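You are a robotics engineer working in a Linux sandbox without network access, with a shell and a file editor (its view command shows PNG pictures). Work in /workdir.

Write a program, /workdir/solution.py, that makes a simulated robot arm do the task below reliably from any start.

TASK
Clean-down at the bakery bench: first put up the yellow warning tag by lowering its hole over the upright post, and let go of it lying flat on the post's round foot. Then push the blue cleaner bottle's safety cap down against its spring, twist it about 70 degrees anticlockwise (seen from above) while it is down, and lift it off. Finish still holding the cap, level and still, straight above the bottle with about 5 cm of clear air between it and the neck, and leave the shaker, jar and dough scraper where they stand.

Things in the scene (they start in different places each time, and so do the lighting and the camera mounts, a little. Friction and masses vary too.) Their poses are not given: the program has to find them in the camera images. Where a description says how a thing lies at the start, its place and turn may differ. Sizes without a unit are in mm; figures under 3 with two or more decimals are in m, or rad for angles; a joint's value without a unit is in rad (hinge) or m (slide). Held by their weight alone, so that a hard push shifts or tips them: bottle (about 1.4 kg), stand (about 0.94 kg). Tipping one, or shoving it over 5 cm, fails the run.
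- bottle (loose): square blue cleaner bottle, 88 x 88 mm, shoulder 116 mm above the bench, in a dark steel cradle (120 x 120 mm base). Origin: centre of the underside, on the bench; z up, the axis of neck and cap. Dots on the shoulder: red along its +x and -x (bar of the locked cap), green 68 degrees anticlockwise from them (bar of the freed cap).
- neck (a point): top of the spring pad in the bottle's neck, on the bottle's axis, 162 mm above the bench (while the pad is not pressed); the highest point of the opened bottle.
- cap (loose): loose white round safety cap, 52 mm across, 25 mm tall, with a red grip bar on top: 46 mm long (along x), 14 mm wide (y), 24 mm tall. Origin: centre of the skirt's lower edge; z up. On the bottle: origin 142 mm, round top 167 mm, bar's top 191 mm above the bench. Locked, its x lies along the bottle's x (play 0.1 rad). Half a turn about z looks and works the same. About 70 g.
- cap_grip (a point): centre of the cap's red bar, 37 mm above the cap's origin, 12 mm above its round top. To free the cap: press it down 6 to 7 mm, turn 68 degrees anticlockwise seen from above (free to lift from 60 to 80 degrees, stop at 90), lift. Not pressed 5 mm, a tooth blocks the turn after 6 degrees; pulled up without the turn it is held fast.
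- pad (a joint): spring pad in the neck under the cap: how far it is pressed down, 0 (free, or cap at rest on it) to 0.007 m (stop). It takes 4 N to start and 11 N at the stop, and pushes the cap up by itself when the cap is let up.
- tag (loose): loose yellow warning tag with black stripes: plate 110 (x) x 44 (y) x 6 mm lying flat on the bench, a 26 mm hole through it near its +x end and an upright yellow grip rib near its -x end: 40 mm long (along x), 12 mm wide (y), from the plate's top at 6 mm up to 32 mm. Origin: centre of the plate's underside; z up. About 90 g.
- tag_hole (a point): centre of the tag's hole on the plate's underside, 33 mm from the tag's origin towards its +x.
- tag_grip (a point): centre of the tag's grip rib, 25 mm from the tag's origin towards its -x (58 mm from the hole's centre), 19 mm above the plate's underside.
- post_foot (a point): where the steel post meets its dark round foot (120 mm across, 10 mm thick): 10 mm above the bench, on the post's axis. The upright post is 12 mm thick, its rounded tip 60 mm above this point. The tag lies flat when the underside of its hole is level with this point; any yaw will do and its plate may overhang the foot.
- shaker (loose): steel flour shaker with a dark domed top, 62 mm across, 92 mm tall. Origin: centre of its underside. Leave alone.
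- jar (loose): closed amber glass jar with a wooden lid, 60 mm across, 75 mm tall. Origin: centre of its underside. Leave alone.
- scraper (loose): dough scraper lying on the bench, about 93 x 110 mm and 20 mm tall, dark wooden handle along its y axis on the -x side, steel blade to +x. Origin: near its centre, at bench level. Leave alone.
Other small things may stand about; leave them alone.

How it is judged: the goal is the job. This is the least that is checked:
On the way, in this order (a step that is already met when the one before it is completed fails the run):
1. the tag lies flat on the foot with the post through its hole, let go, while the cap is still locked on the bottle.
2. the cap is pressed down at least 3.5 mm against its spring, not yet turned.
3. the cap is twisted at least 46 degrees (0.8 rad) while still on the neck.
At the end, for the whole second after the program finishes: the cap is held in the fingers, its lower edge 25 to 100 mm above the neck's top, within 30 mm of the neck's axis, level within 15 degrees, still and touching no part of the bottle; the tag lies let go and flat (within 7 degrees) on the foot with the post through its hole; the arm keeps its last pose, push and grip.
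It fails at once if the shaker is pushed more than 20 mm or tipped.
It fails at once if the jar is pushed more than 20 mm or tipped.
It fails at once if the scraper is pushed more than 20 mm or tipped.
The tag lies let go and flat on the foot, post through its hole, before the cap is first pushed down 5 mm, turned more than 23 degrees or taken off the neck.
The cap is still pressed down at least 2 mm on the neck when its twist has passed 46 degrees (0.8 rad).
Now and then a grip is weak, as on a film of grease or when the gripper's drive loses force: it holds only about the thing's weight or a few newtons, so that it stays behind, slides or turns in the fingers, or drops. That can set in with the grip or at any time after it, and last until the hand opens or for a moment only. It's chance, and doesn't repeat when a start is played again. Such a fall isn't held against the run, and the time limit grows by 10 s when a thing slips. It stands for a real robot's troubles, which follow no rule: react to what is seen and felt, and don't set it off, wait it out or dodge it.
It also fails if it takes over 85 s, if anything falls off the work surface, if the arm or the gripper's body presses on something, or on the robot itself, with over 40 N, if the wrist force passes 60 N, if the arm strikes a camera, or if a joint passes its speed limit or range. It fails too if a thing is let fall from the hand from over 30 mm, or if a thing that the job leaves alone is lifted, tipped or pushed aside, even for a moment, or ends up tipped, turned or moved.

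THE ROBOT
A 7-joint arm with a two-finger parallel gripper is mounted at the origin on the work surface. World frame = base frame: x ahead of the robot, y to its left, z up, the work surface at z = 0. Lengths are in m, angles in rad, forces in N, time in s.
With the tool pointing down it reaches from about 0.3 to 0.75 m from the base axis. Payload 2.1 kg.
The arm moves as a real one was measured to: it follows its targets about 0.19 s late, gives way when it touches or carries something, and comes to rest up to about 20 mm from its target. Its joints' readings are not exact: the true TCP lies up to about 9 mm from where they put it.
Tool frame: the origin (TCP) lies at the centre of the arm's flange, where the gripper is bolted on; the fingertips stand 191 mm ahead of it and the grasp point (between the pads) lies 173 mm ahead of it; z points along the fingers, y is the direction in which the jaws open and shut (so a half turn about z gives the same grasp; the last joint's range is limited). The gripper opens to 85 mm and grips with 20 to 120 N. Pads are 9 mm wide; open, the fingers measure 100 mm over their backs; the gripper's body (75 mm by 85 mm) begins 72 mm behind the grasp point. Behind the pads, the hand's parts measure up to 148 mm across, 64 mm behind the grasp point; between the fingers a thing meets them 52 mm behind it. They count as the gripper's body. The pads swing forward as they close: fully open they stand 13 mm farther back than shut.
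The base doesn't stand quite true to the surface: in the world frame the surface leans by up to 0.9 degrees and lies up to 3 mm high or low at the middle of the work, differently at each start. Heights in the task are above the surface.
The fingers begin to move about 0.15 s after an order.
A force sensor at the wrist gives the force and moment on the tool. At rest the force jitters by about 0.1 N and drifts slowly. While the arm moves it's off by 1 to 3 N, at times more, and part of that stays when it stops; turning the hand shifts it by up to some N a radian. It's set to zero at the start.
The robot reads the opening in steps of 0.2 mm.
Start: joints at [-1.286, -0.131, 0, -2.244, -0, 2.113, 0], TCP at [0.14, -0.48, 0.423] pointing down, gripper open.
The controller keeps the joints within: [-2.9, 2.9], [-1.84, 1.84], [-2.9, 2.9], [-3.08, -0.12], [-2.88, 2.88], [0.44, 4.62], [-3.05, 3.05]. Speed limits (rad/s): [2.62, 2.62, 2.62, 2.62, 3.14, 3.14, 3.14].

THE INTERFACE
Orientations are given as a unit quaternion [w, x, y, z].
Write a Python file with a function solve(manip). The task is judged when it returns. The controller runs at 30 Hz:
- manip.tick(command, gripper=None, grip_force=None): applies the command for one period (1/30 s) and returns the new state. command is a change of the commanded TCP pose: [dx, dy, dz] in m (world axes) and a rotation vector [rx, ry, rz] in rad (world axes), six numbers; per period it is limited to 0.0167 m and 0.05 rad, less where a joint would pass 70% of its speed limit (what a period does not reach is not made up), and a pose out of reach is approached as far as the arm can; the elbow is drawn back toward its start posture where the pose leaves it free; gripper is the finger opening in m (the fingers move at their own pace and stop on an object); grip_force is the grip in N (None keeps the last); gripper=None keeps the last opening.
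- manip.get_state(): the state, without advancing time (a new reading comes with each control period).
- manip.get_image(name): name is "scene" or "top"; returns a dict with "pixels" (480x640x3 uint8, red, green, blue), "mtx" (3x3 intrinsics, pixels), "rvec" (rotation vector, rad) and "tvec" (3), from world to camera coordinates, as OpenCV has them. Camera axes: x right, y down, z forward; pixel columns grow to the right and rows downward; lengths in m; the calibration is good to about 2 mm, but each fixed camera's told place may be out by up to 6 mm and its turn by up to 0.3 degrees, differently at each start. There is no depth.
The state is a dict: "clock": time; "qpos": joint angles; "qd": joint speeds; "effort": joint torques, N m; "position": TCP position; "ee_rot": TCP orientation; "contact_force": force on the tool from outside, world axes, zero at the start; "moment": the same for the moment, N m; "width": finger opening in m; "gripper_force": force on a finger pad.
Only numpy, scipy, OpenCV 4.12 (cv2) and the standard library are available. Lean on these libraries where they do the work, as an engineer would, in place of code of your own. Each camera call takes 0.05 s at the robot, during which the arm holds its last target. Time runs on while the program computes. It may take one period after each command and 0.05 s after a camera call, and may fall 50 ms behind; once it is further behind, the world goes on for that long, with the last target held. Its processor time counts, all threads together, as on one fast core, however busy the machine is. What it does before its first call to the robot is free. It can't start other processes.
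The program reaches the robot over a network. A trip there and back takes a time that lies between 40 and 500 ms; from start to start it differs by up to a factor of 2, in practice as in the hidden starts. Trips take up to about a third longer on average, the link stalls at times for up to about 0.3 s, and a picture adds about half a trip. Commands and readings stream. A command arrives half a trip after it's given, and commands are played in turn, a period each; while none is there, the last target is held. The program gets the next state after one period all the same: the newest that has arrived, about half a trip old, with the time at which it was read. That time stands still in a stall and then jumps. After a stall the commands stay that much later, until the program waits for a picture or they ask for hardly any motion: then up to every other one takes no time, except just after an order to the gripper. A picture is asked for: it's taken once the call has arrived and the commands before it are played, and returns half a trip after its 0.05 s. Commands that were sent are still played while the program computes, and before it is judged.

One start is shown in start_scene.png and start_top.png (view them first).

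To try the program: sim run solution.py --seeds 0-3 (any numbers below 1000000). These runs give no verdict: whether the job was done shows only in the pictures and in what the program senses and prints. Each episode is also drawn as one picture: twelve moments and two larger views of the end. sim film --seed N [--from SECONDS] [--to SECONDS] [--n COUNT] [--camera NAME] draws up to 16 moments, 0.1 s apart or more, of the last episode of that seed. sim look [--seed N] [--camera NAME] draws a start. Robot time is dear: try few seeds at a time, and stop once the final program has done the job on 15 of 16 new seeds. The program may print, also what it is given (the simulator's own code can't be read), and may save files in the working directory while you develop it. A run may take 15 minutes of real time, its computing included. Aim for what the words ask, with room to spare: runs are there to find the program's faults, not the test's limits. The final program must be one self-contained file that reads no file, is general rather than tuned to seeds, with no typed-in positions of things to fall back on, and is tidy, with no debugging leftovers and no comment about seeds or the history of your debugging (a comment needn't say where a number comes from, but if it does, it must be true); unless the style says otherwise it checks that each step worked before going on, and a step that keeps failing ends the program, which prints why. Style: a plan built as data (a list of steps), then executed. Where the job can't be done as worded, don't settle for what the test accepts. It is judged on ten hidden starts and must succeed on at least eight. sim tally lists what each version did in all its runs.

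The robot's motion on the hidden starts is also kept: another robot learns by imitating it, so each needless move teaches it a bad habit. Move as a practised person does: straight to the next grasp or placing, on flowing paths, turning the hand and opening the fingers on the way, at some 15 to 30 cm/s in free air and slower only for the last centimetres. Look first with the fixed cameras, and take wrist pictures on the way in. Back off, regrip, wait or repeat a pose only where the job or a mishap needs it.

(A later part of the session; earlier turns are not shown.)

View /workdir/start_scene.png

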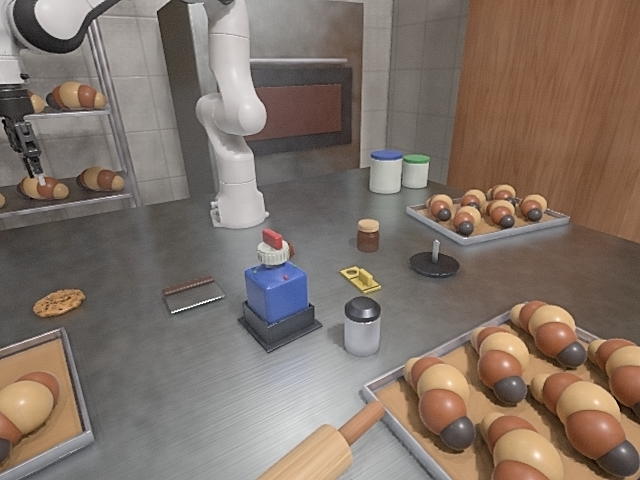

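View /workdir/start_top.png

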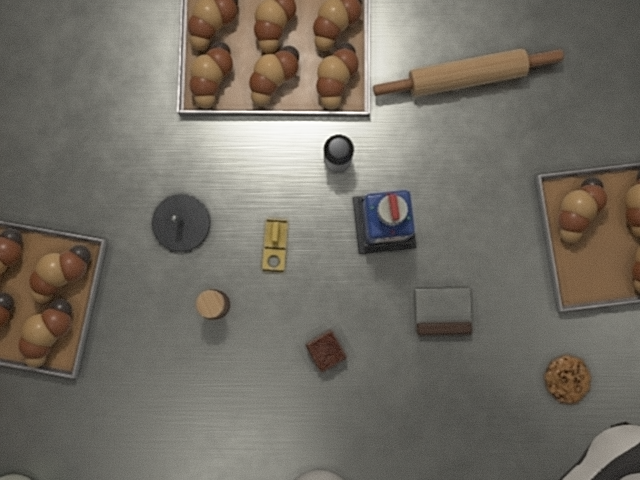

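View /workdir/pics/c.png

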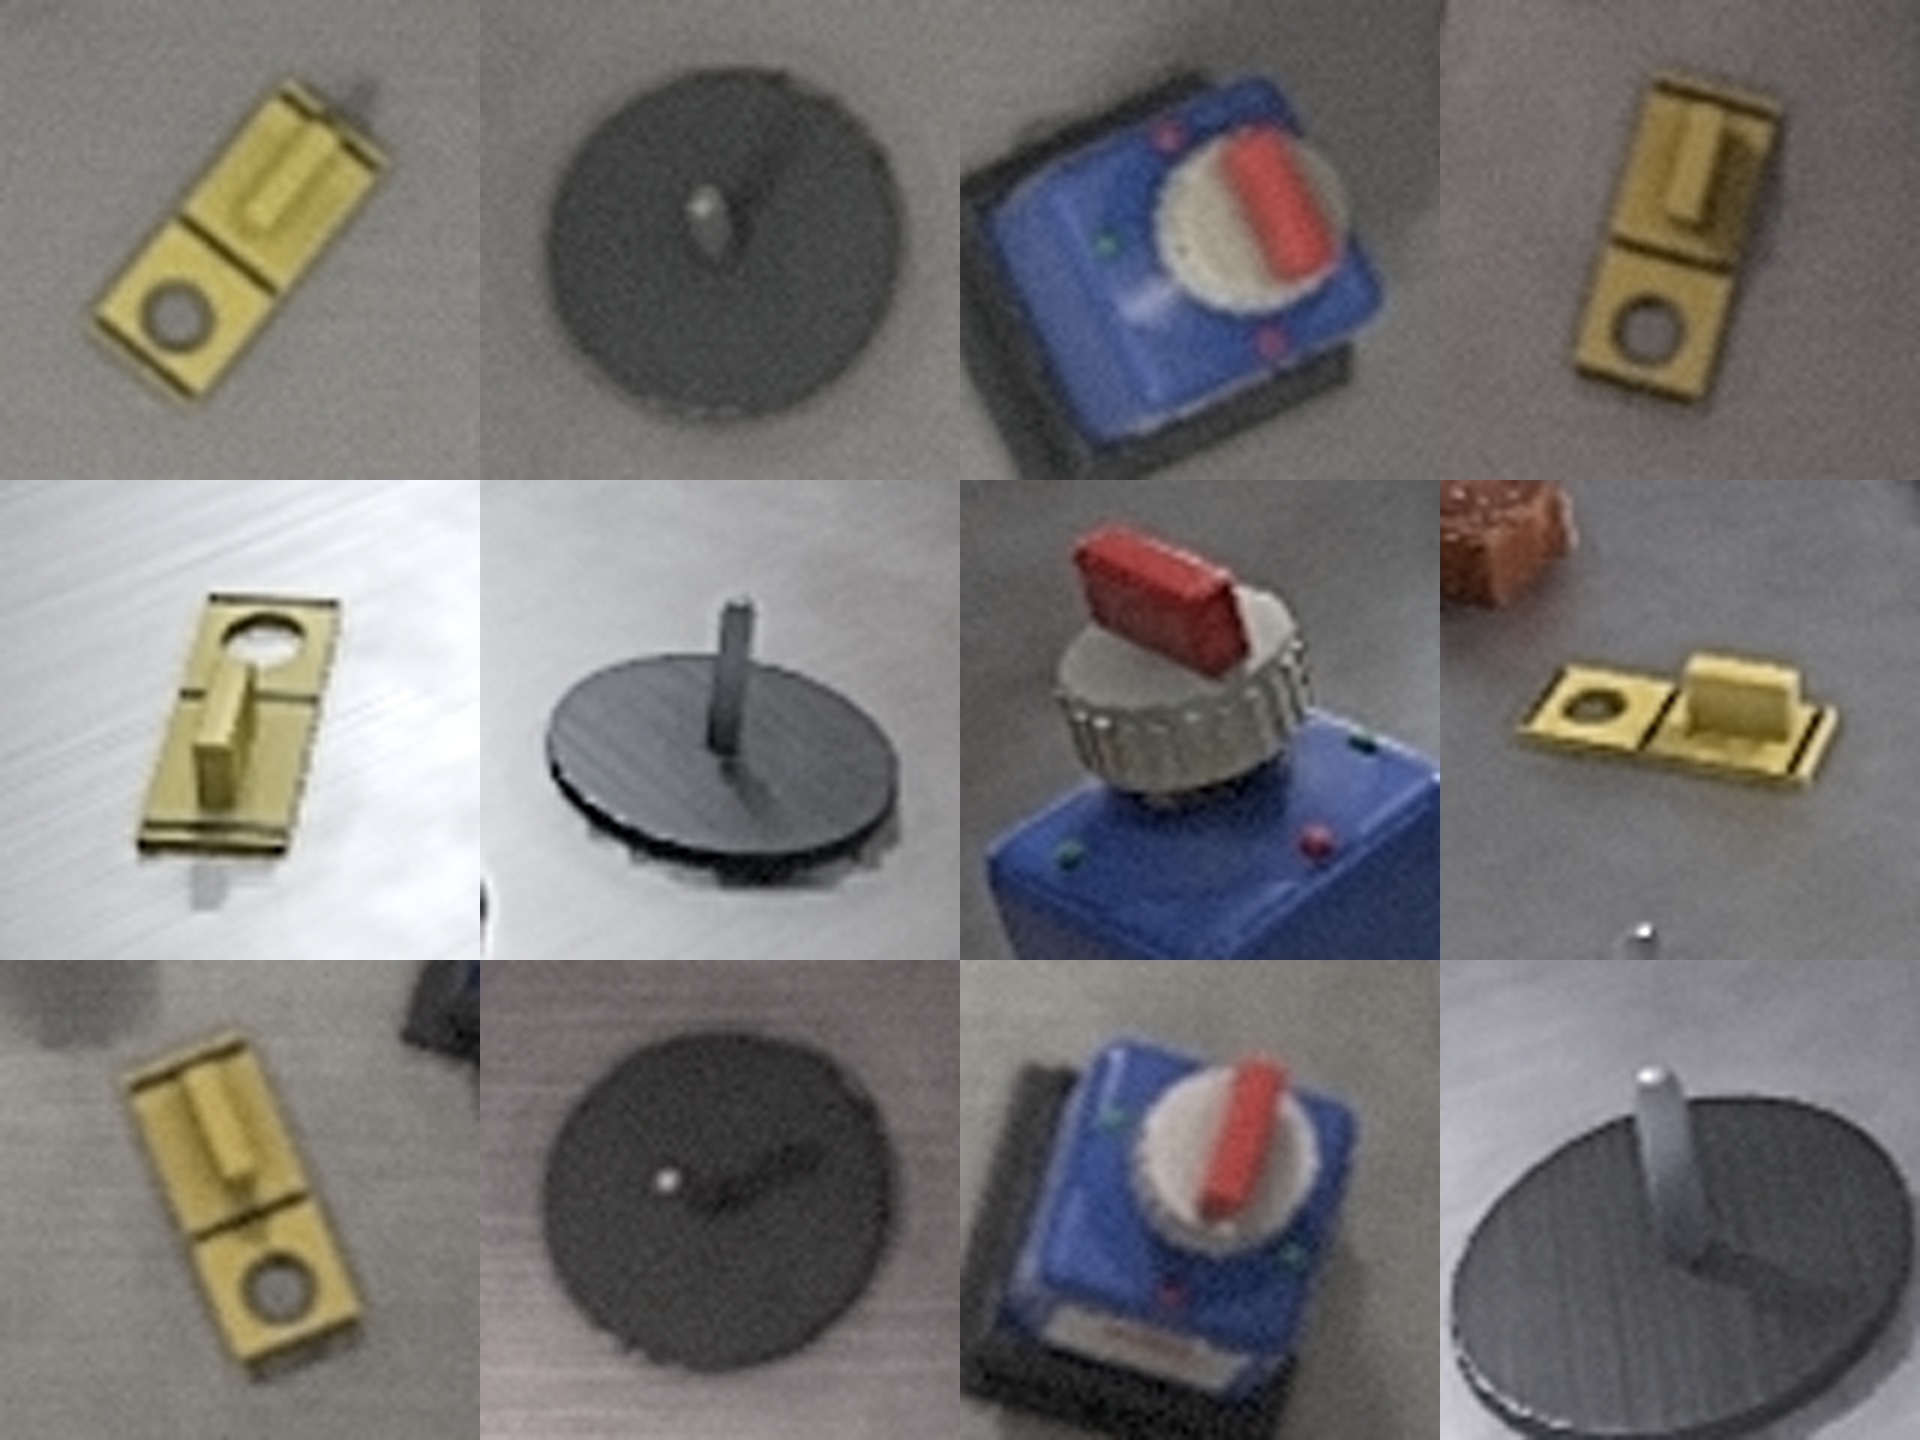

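```bash
cd /workdir; cat > ident.py <<'E'
import numpy as np, pickle, time, os
from scipy.spatial.transform import Rotation as Rot
def solve(manip):
    s=manip.get_state(); log=[]; ims=[]
    cur=np.array([0.1405,-0.48,0.423,-1.286])
    def tick(n,g=None):
        nonlocal cur
        d=n-cur; cur=n.copy()
        s=manip.tick([d[0],d[1],d[2],0,0,d[3]],gripper=g); log.append((cur.copy(),s))
    def mv(p,T,hold=1.2,g=None):
        a=cur.copy(); p=np.array(p,float); N=int(T*30)
        for i in range(1,N+1):
            u=i/N; tick(a+(p-a)*(10*u**3-15*u**4+6*u**5),g)
        for i in range(int(hold*30)): tick(cur)
    def pic(): ims.append((len(log),manip.get_image('top'),manip.get_image('scene'),manip.get_state()))
    pic()
    mv([0.55,0.0,0.45,0],2.8); pic()
    mv([0.55,0.0,0.40,0],1.0); 
    for d in ([.005,0,0],[.005,0,0],[-.005,0,0],[-.005,0,0],[-.005,0,0],[0,.005,0],[0,.005,0],[0,-.005,0],[0,-.005,0],[0,-.005,0],[0,0,.005],[0,0,.005],[0,0,.005]):
        mv(cur+np.r_[d,0],0.3,0.7)
    mv([0.58,0.2,0.42,1.2],1.8,g=0.04); pic()
    mv([0.58,0.2,0.42,0.0],1.8,g=0.012); pic()
    mv([0.58,-0.2,0.42,-1.2],2.5,g=0.04); pic()
    mv([0.58,-0.2,0.42,0.0],1.8); pic()
    mv([0.52,-0.2,0.42,0.0],3,0.3)
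    mv([0.58,-0.2,0.42,0.0],3,0.3)
    mv([0.58,-0.14,0.42,0.0],3,0.3)
    mv([0.58,-0.14,0.48,0.0],3,0.3)
    mv([0.58,-0.14,0.42,0.0],3,1)
    f='data/id_%d.pkl'%(os.getpid()); print(f)
    pickle.dump((log,ims),open(f,'wb'))
E
sim run ident.py --seeds 0-1
```

```text
seed 0: ran (52.88 s)
  peaks (forces smoothed over 0.04 s; joint_speed as a share of its limit): {'wrist_N': 0.94, 'joint_speed': 0.38}
  printed:
    data/id_3310.pkl
seed 1: ran (52.72 s)
  peaks (forces smoothed over 0.04 s; joint_speed as a share of its limit): {'wrist_N': 0.92, 'joint_speed': 0.38}
  printed:
    data/id_3311.pkl
seed 0 drawn, picture: /workdir/pics/film_14_0.png
seed 1 drawn, picture: /workdir/pics/film_14_1.png
2 run
```

```bash
cd /workdir; python3 -c "import matplotlib; print(matplotlib.__version__)"; python3 -c "import mujoco"; pip list 2>/dev/null | head -30; mv data/id_3310.pkl data/id0.pkl; mv data/id_3311.pkl data/id1.pkl
cat > t.py <<'E'
import pickle,cv2,numpy as np
log,ims=pickle.load(open('data/id0.pkl','rb'))
cv2.imwrite('pics/c.png',np.vstack([np.hstack([ims[i][k]['pixels'][:,:,::-1] for i in r]) for r in ((1,2,3),(4,5,0)) for k in (1,2)]))
E
python3 t.py
```

View /workdir/pics/c.png

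```text
Traceback (most recent call last):
  File "<string>", line 1, in <module>
    import matplotlib; print(matplotlib.__version__)
    ^^^^^^^^^^^^^^^^^
ModuleNotFoundError: No module named 'matplotlib'
```

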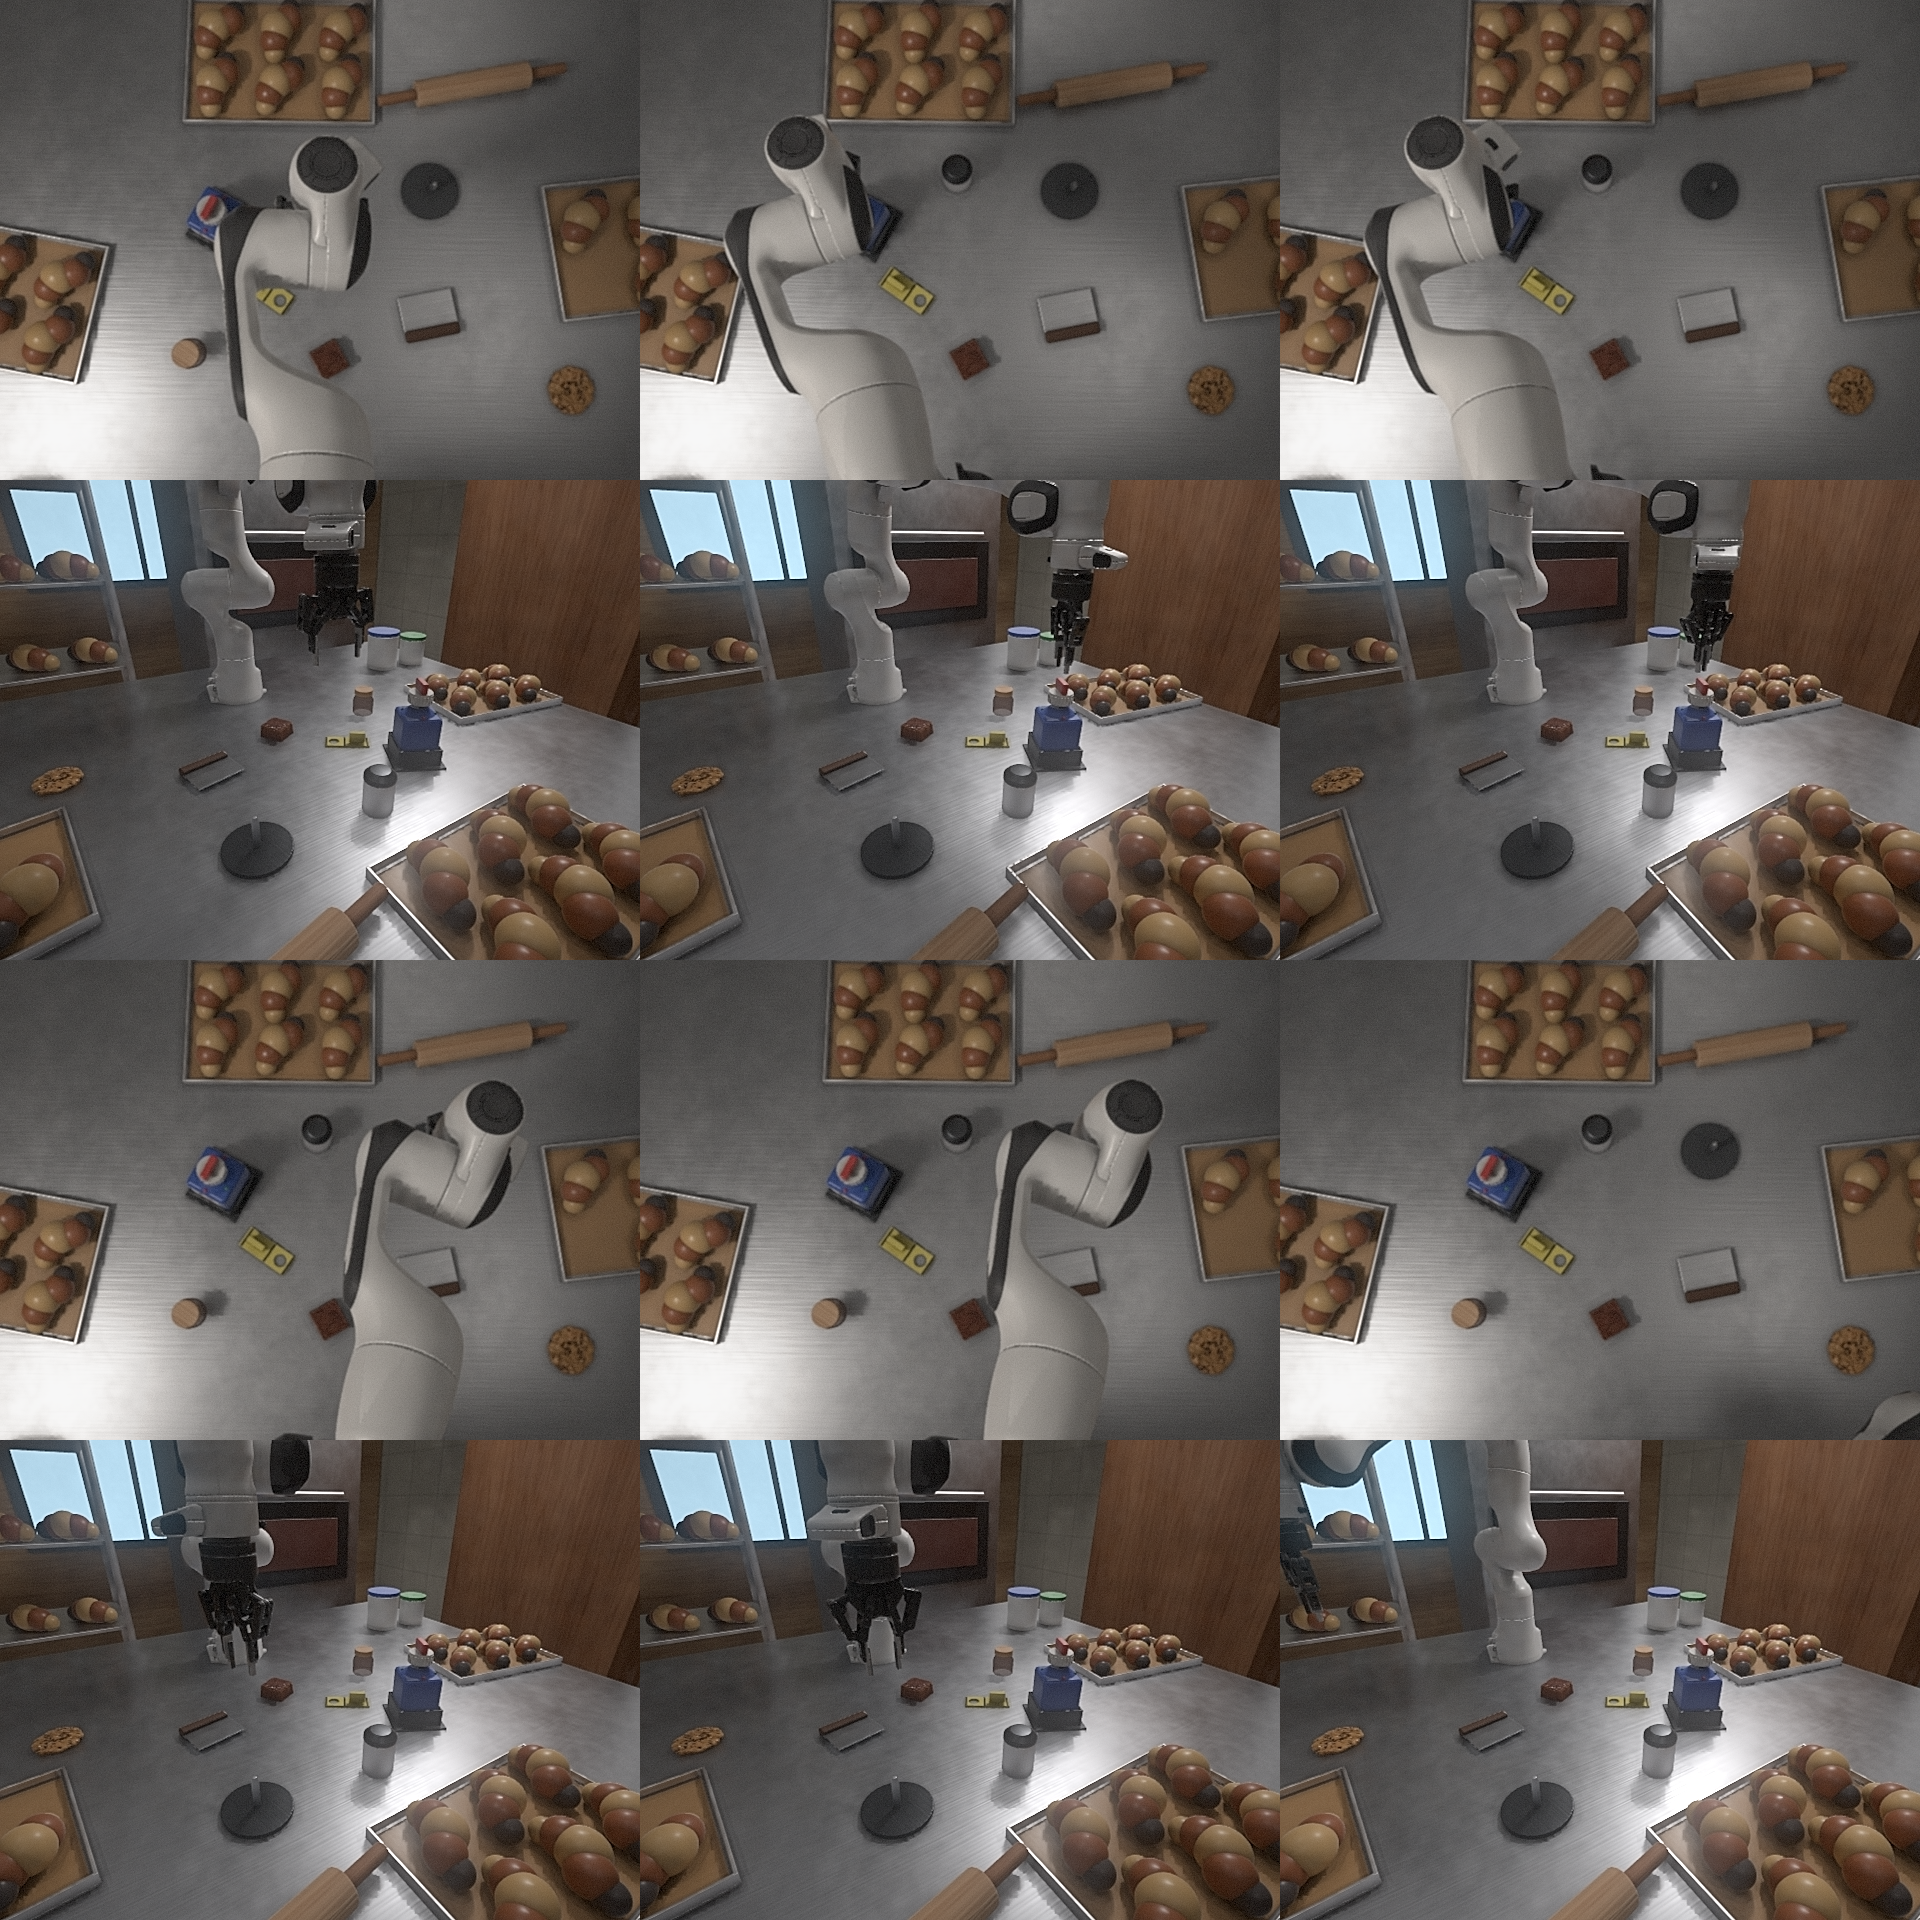

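```bash
cd /workdir; mv data/id0.pkl data/x; mv data/id1.pkl data/id0.pkl; mv data/x data/id1.pkl
cat > plot.py <<'E'
import cv2,numpy as np
C=[(0,0,220),(0,150,0),(220,0,0),(0,0,0),(200,0,200),(0,170,200),(200,170,0)]
def plot(t,panels,f,W=1800,H=230):
    out=[]
    for name,Y in panels:
        Y=np.asarray(Y,float).reshape(len(t),-1); im=np.full((H,W,3),255,np.uint8)
        lo,hi=np.nanmin(Y),np.nanmax(Y); hi+=1e-9
        X=lambda x:(60+(x-t[0])/(t[-1]-t[0])*(W-70)); V=lambda y:(H-15-(y-lo)/(hi-lo)*(H-30))
        st=10**np.floor(np.log10((hi-lo)/3)); st*= 5 if (hi-lo)/st>15 else 2 if (hi-lo)/st>8 else 1
        for y in np.arange(np.ceil(lo/st)*st,hi,st):
            cv2.line(im,(60,int(V(y))),(W,int(V(y))),(215,)*3); cv2.putText(im,'%.4g'%round(y,6),(2,int(V(y))+4),0,.4,(0,0,0))
        for x in np.arange(np.ceil(t[0]),t[-1],1 if t[-1]-t[0]<35 else 2):
            cv2.line(im,(int(X(x)),0),(int(X(x)),H),(215,)*3); cv2.putText(im,'%g'%x,(int(X(x)),H-2),0,.4,(0,0,0))
        for k in range(Y.shape[1]): cv2.polylines(im,[np.c_[X(t),V(np.nan_to_num(Y[:,k]))].astype(np.int32)],False,C[k%7],1,cv2.LINE_AA)
        cv2.putText(im,name,(70,14),0,.55,(0,0,0)); out.append(im)
    cv2.imwrite(f,np.vstack(out))
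E
cat > kin.py <<'E'
import numpy as np
from scipy.spatial.transform import Rotation as Rot
DH=[(0,.333,0),(0,0,-np.pi/2),(0,.316,np.pi/2),(.0825,0,np.pi/2),(-.0825,.384,-np.pi/2),(0,0,np.pi/2),(.088,.107,np.pi/2)]
def fk(q):
    T=np.eye(4);Z=[];O=[]
    for (a,d,al),th in zip(DH,q):
        ca,sa,c,s=np.cos(al),np.sin(al),np.cos(th),np.sin(th)
        T=T@np.array([[c,-s,0,a],[s*ca,c*ca,-sa,-d*sa],[s*sa,c*sa,ca,d*ca],[0,0,0,1]])
        Z.append(T[:3,2]);O.append(T[:3,3])
    Z=np.array(Z);O=np.array(O)
    return T,np.vstack([np.cross(Z,T[:3,3]-O).T,Z.T])
Q0=np.array([-1.286,-.131,0,-2.244,0,2.113,0])
E
cat > t.py <<'E'
import pickle,numpy as np
from plot import plot; from kin import *
print(fk(Q0)[0])
for sd in (0,1):
    log,ims=pickle.load(open(f'data/id{sd}.pkl','rb'))
    c=np.array([l[0] for l in log]); g=lambda k:np.array([l[1][k] for l in log])
    t=np.arange(len(c))/30; R=Rot.from_quat(g('ee_rot'),scalar_first=True)
    Rc=Rot.from_rotvec(np.outer(c[:,3],[0,0,1]))*Rot.from_rotvec([np.pi,0,0])
    print(fk(g('qpos')[500])[0],g('position')[500],R[500].as_matrix())
    er=(R*Rc.inv()).as_rotvec()
    plot(t,[('cmd',c),('err mm',np.clip((g('position')-c[:,:3])*1e3,-25,25)),('rot err deg',np.clip(np.degrees(er),-4,4)),('F',g('contact_force')),('M',g('moment')),('clock-t',g('clock')-t),('w',g('width')),('q',g('qpos')[:,[2,4]])],f'pics/p{sd}.png')
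E
python3 t.py
```

View /workdir/pics/p0.png

View /workdir/pics/p1.png

```text
[[ 2.80961988e-01 -9.59718897e-01 -1.74025899e-16  1.40484291e-01]
 [-9.59718897e-01 -2.80961988e-01  1.41823040e-16 -4.79870711e-01]
 [-1.58140502e-16  1.21415374e-16 -1.00000000e+00  4.22582833e-01]
 [ 0.00000000e+00  0.00000000e+00  0.00000000e+00  1.00000000e+00]]
[[ 0.99988652 -0.00635118 -0.01366025  0.5512139 ]
 [-0.00617981 -0.99990214  0.01255088 -0.00409934]
 [-0.01373863 -0.01246504 -0.99982792  0.39540254]
 [ 0.          0.          0.          1.        ]] [ 0.55121355 -0.00409902  0.39537654] [[ 0.99988652 -0.00635118 -0.01366025]
 [-0.00617981 -0.99990214  0.01255088]
 [-0.01373863 -0.01246504 -0.99982792]]
[[ 0.99988313 -0.00635753 -0.0139035   0.55122352]
 [-0.00618313 -0.99990212  0.01255048 -0.00407678]
 [-0.01398193 -0.01246304 -0.99982457  0.39527188]
 [ 0.          0.          0.          1.        ]] [ 0.55122316 -0.00407646  0.39524588] [[ 0.99988313 -0.00635753 -0.0139035 ]
 [-0.00618313 -0.99990212  0.01255048]
 [-0.01398193 -0.01246304 -0.99982457]]
```

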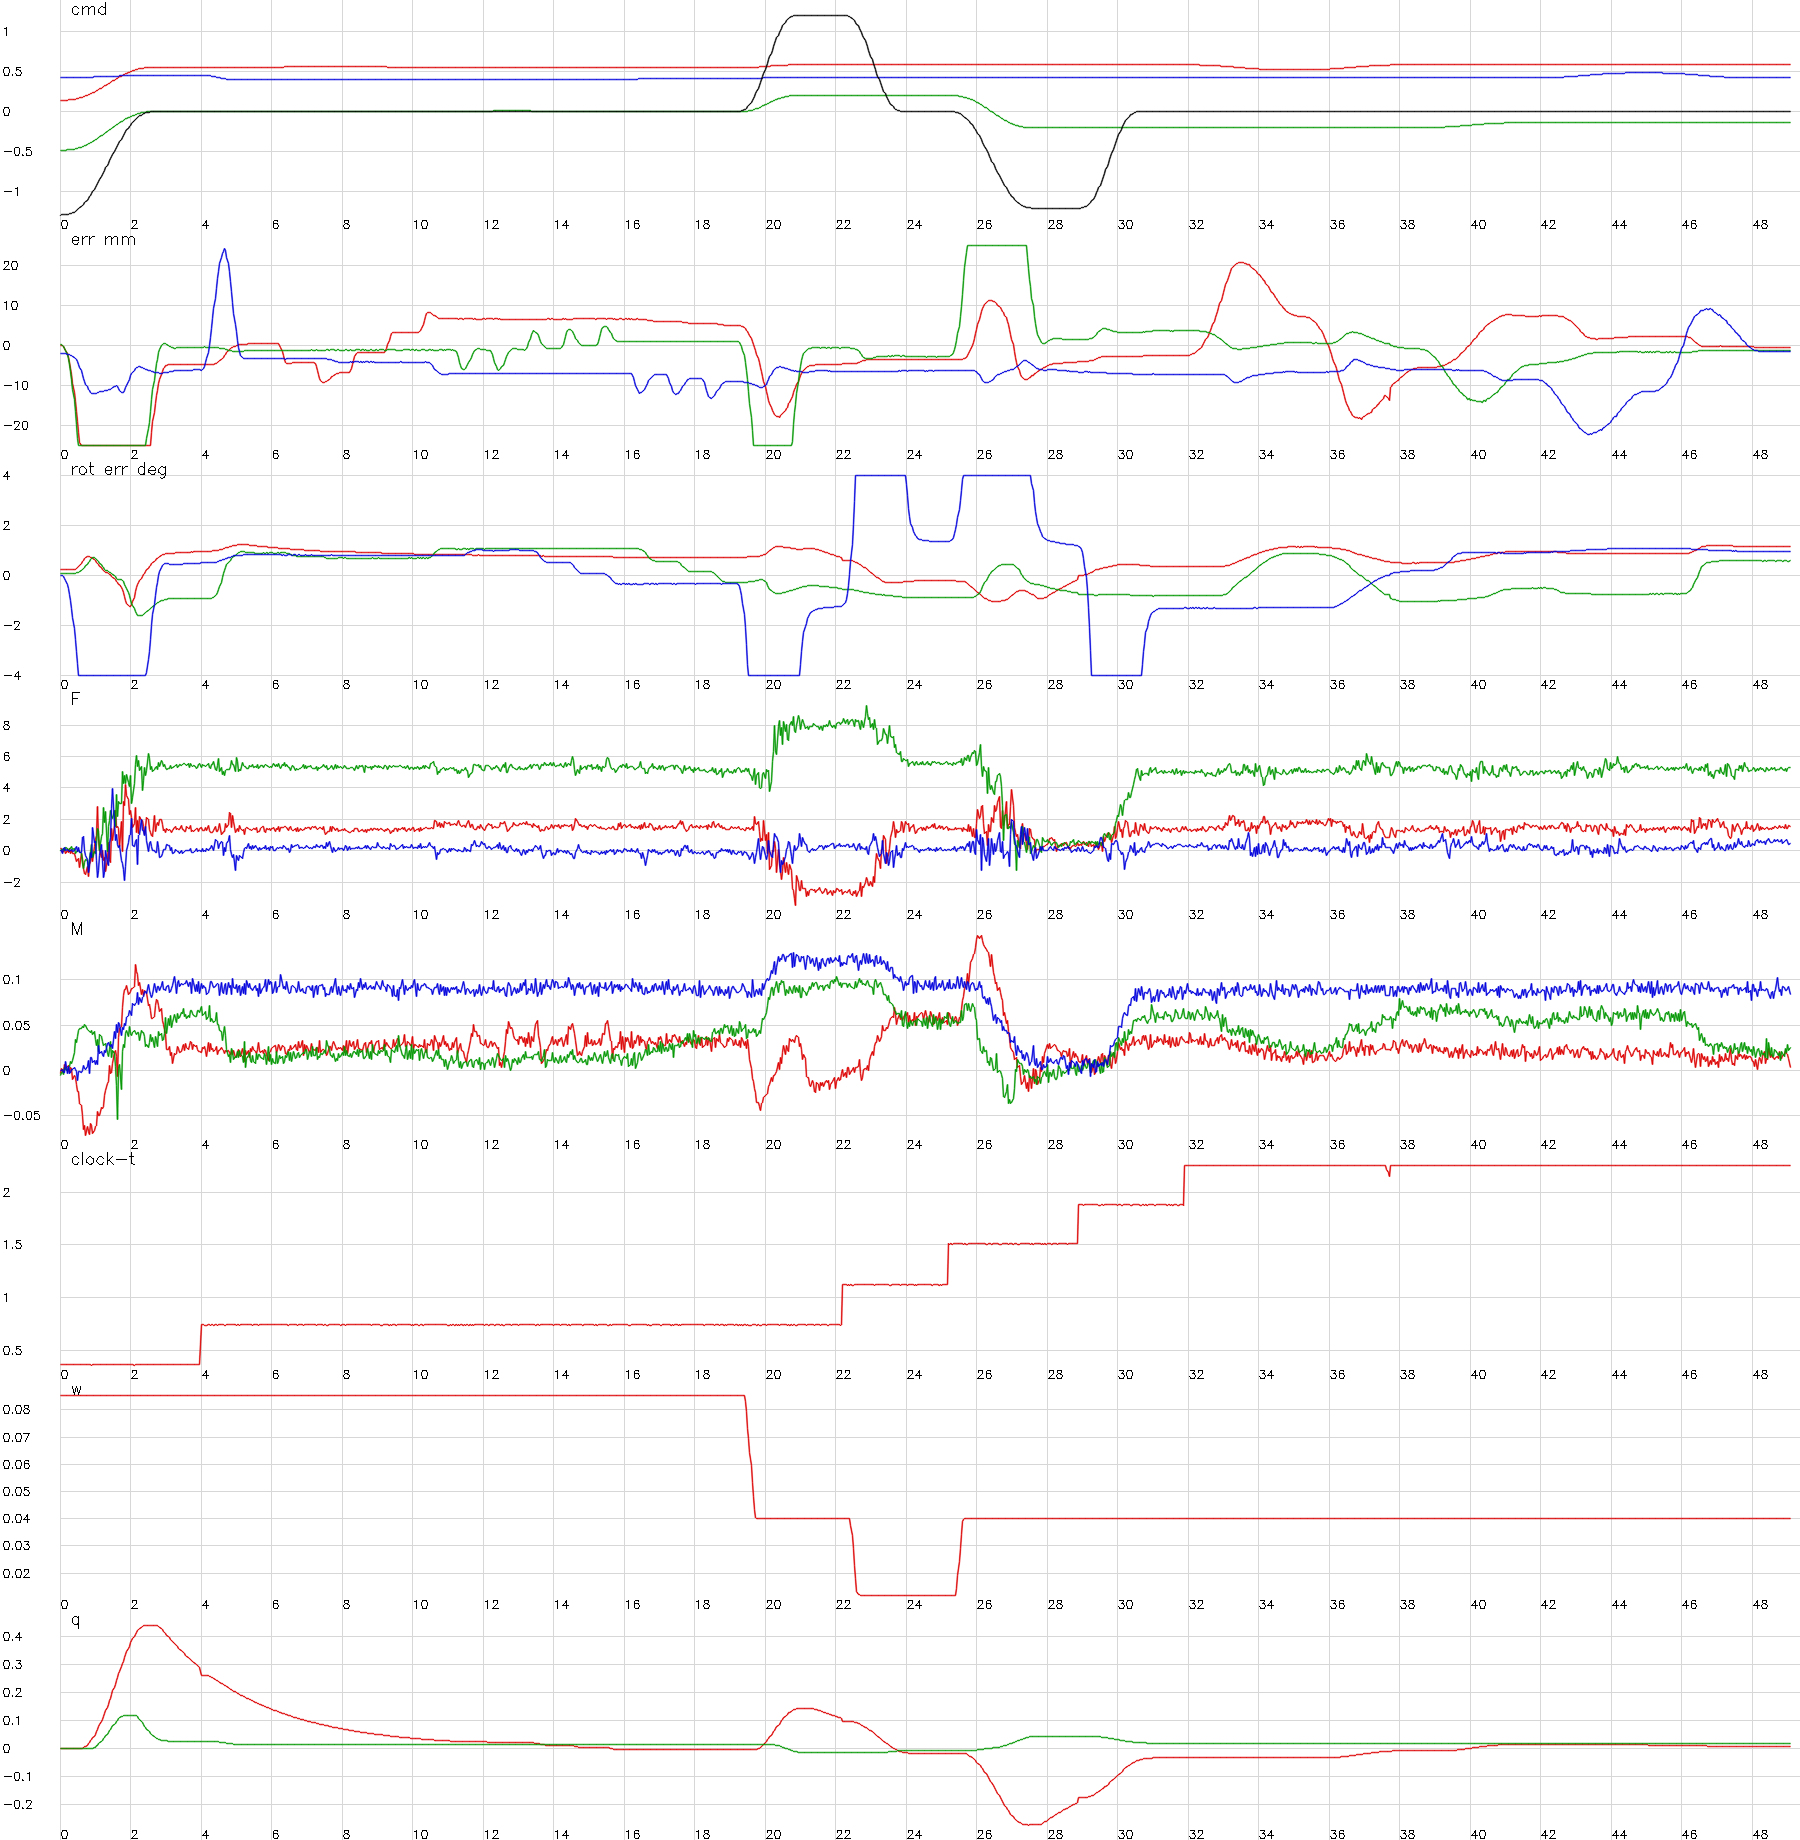

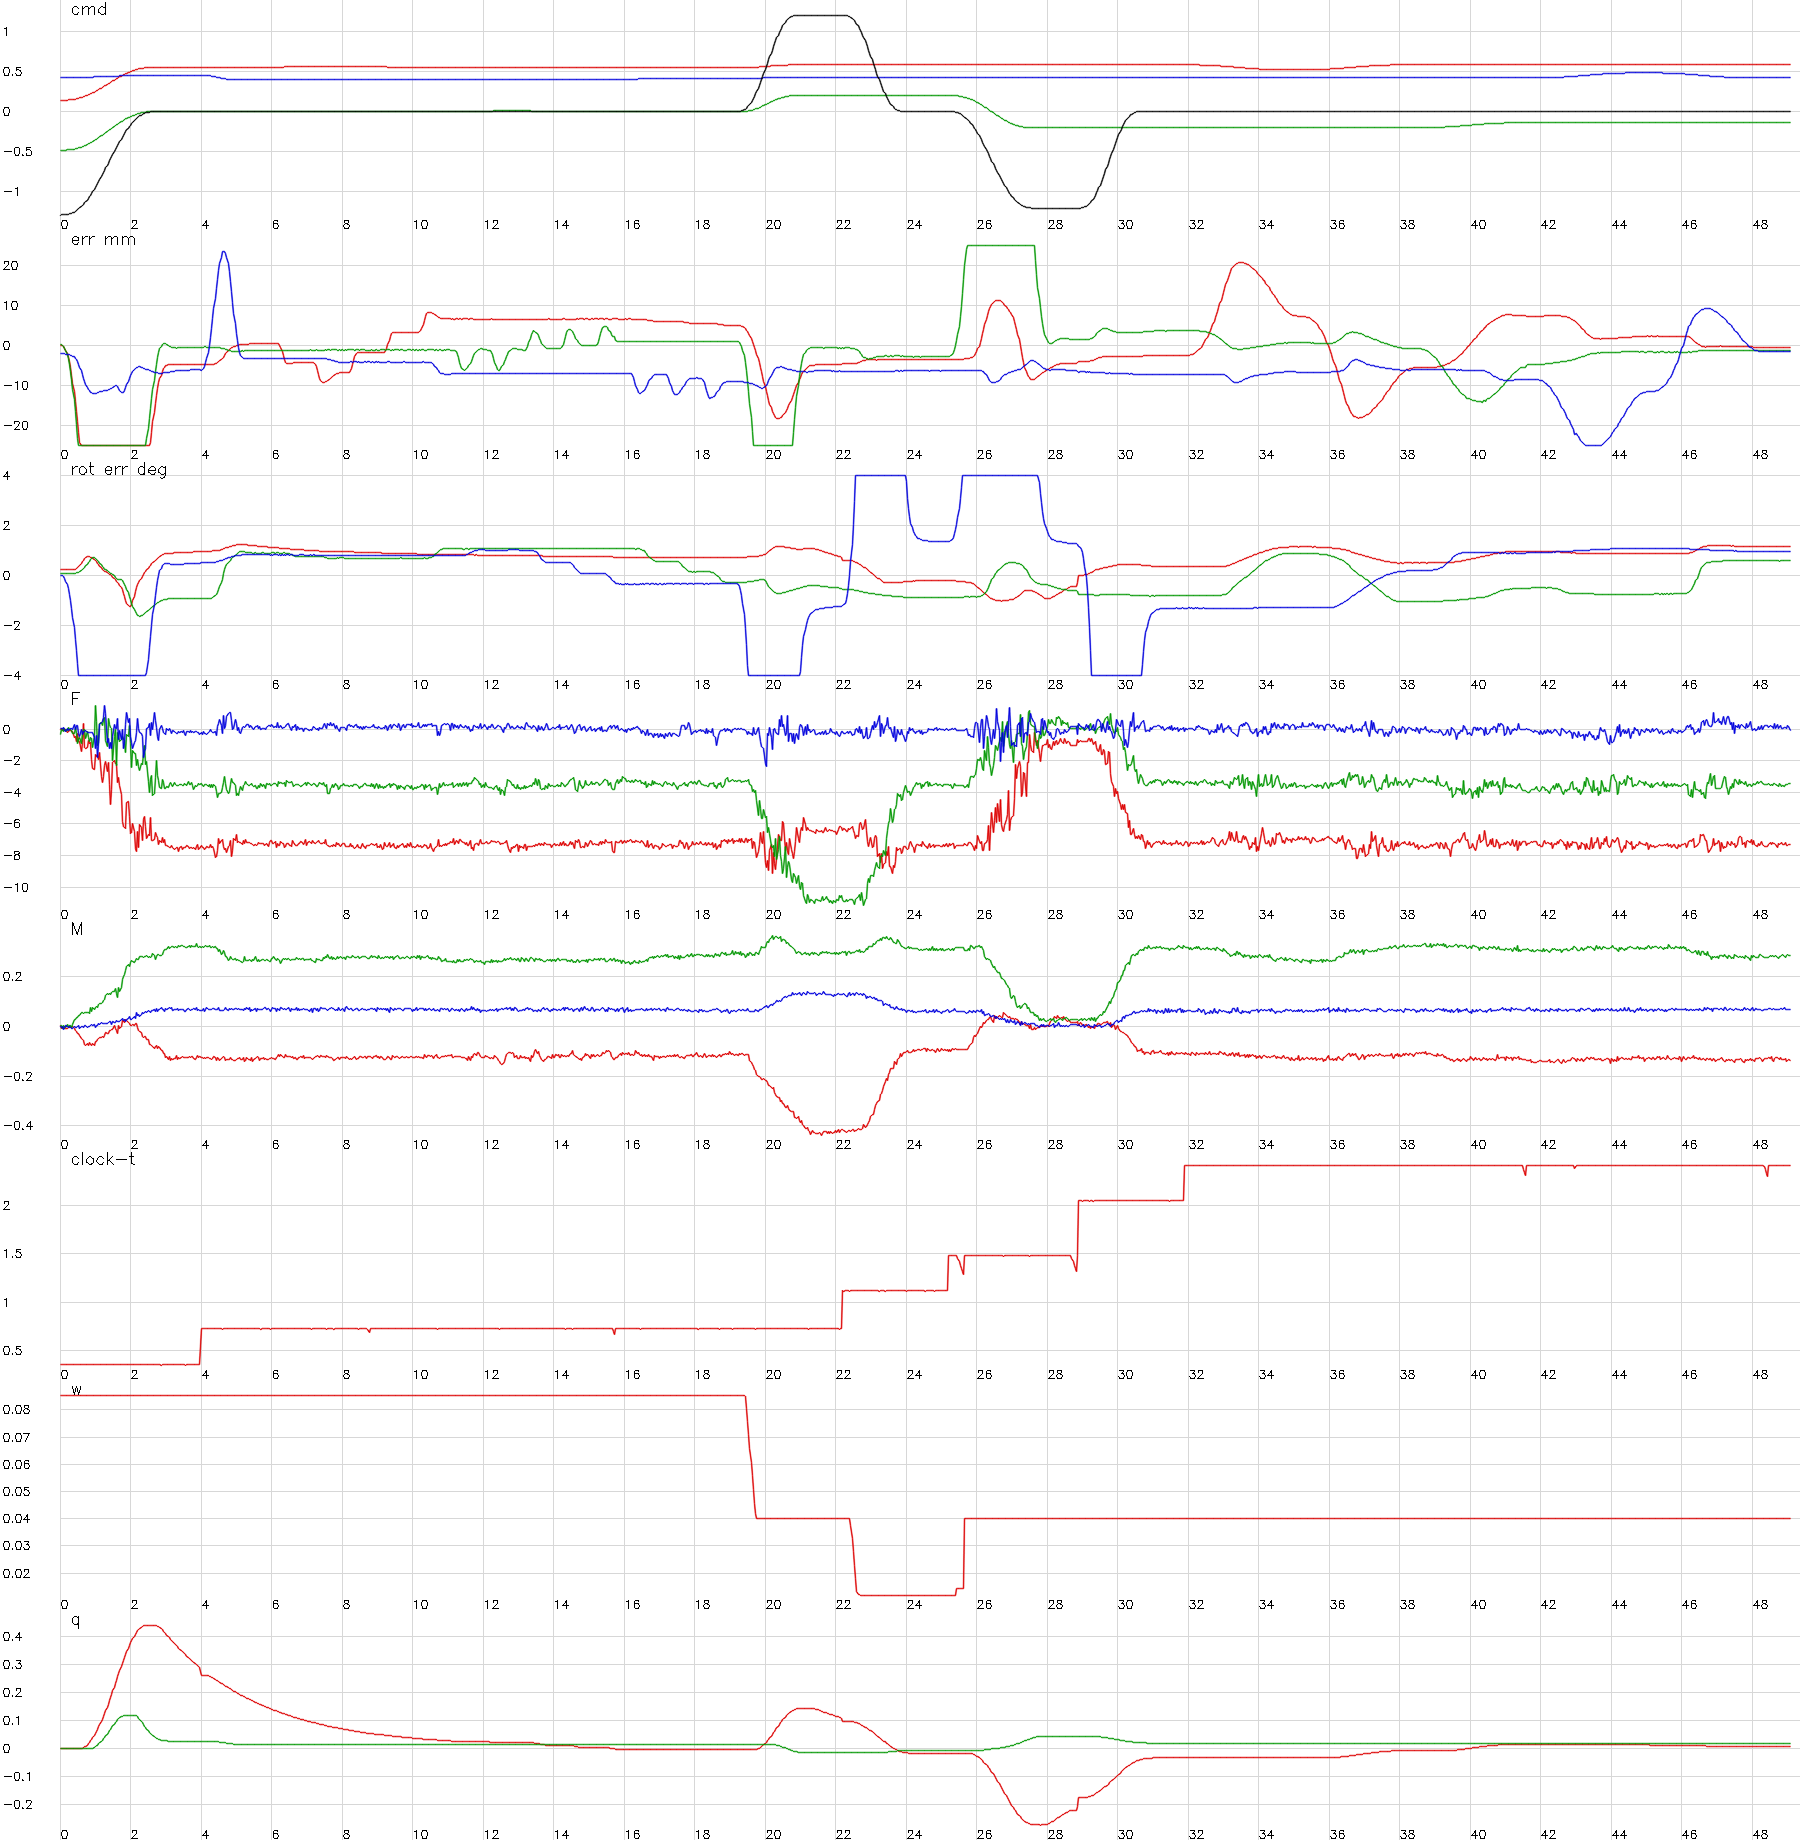

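```bash
cd /workdir; which gcc cc g++; cat > t.py <<'E'
import pickle,numpy as np
from plot import plot; from kin import *
from scipy.optimize import least_squares
log,ims=pickle.load(open(f'data/id0.pkl','rb'))
c=np.array([l[0] for l in log]); g=lambda k:np.array([l[1][k] for l in log])
clk=g('clock'); q=g('qpos'); qd=g('qd')
print(np.diff(clk)[:12],clk[0],[ (i[0],i[3]['clock']) for i in ims])
# target history on the real time line
off=clk-np.arange(len(c))/30
c=c-c[0]*0+np.array([0,0,-0.00042,0])
def targets(k):
    Q=Q0.copy(); out=[]
    for i in range(len(c)):
        n=1+(int(round((off[i]-off[i-1])*30)) if i and off[i]-off[i-1]>0.3 else 0)
        for _ in range(n):
            T,J=fk(Q); N=np.eye(7)-np.linalg.pinv(J)@J; Q=Q+N@(Q0-Q)*k
            for _ in range(2):
                T,J=fk(Q); Rc=Rot.from_rotvec([0,0,c[i,3]])*Rot.from_rotvec([np.pi,0,0])
                Q=Q+np.linalg.pinv(J)@np.r_[c[i,:3]-T[:3,3],(Rc*Rot.from_matrix(T[:3,:3]).inv()).as_rotvec()]
        out.append(Q)
    return np.array(out)
t=np.arange(len(c))/30
P=[]
for k in (0.010,0.0133,0.0167):
    Qd=targets(k); P.append(('k %g'%k,np.clip((Qd-q)[:,[0,2,4,6]],-.08,.08)))
P.append(('246',np.clip((Qd-q)[:,[1,3,5]],-.06,.06)))
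P.append(('qd 246',np.clip(qd[:,[1,3,5]],-.06,.06)))
P.append(('qd 1357',np.clip(qd[:,[0,2,4,6]],-.06,.06)))
P.append(('eff 1357',g('effort')[:,[0,2,4,6]]))
plot(t,P,'pics/p0.png')
E
python3 t.py
```

View /workdir/pics/p0.png

```text
[0.0333 0.0333 0.0334 0.0333 0.0333 0.0334 0.025  0.0333 0.0417 0.0333
 0.0333 0.0334] 0.3667 [(0, 0.3333), (120, 4.7083), (666, 23.2917), (756, 26.6667), (867, 30.75), (957, 34.125)]
which: no gcc in (/usr/local/sbin:/usr/local/bin:/usr/sbin:/usr/bin:/sbin:/bin)
which: no cc in (/usr/local/sbin:/usr/local/bin:/usr/sbin:/usr/bin:/sbin:/bin)
which: no g++ in (/usr/local/sbin:/usr/local/bin:/usr/sbin:/usr/bin:/sbin:/bin)
```

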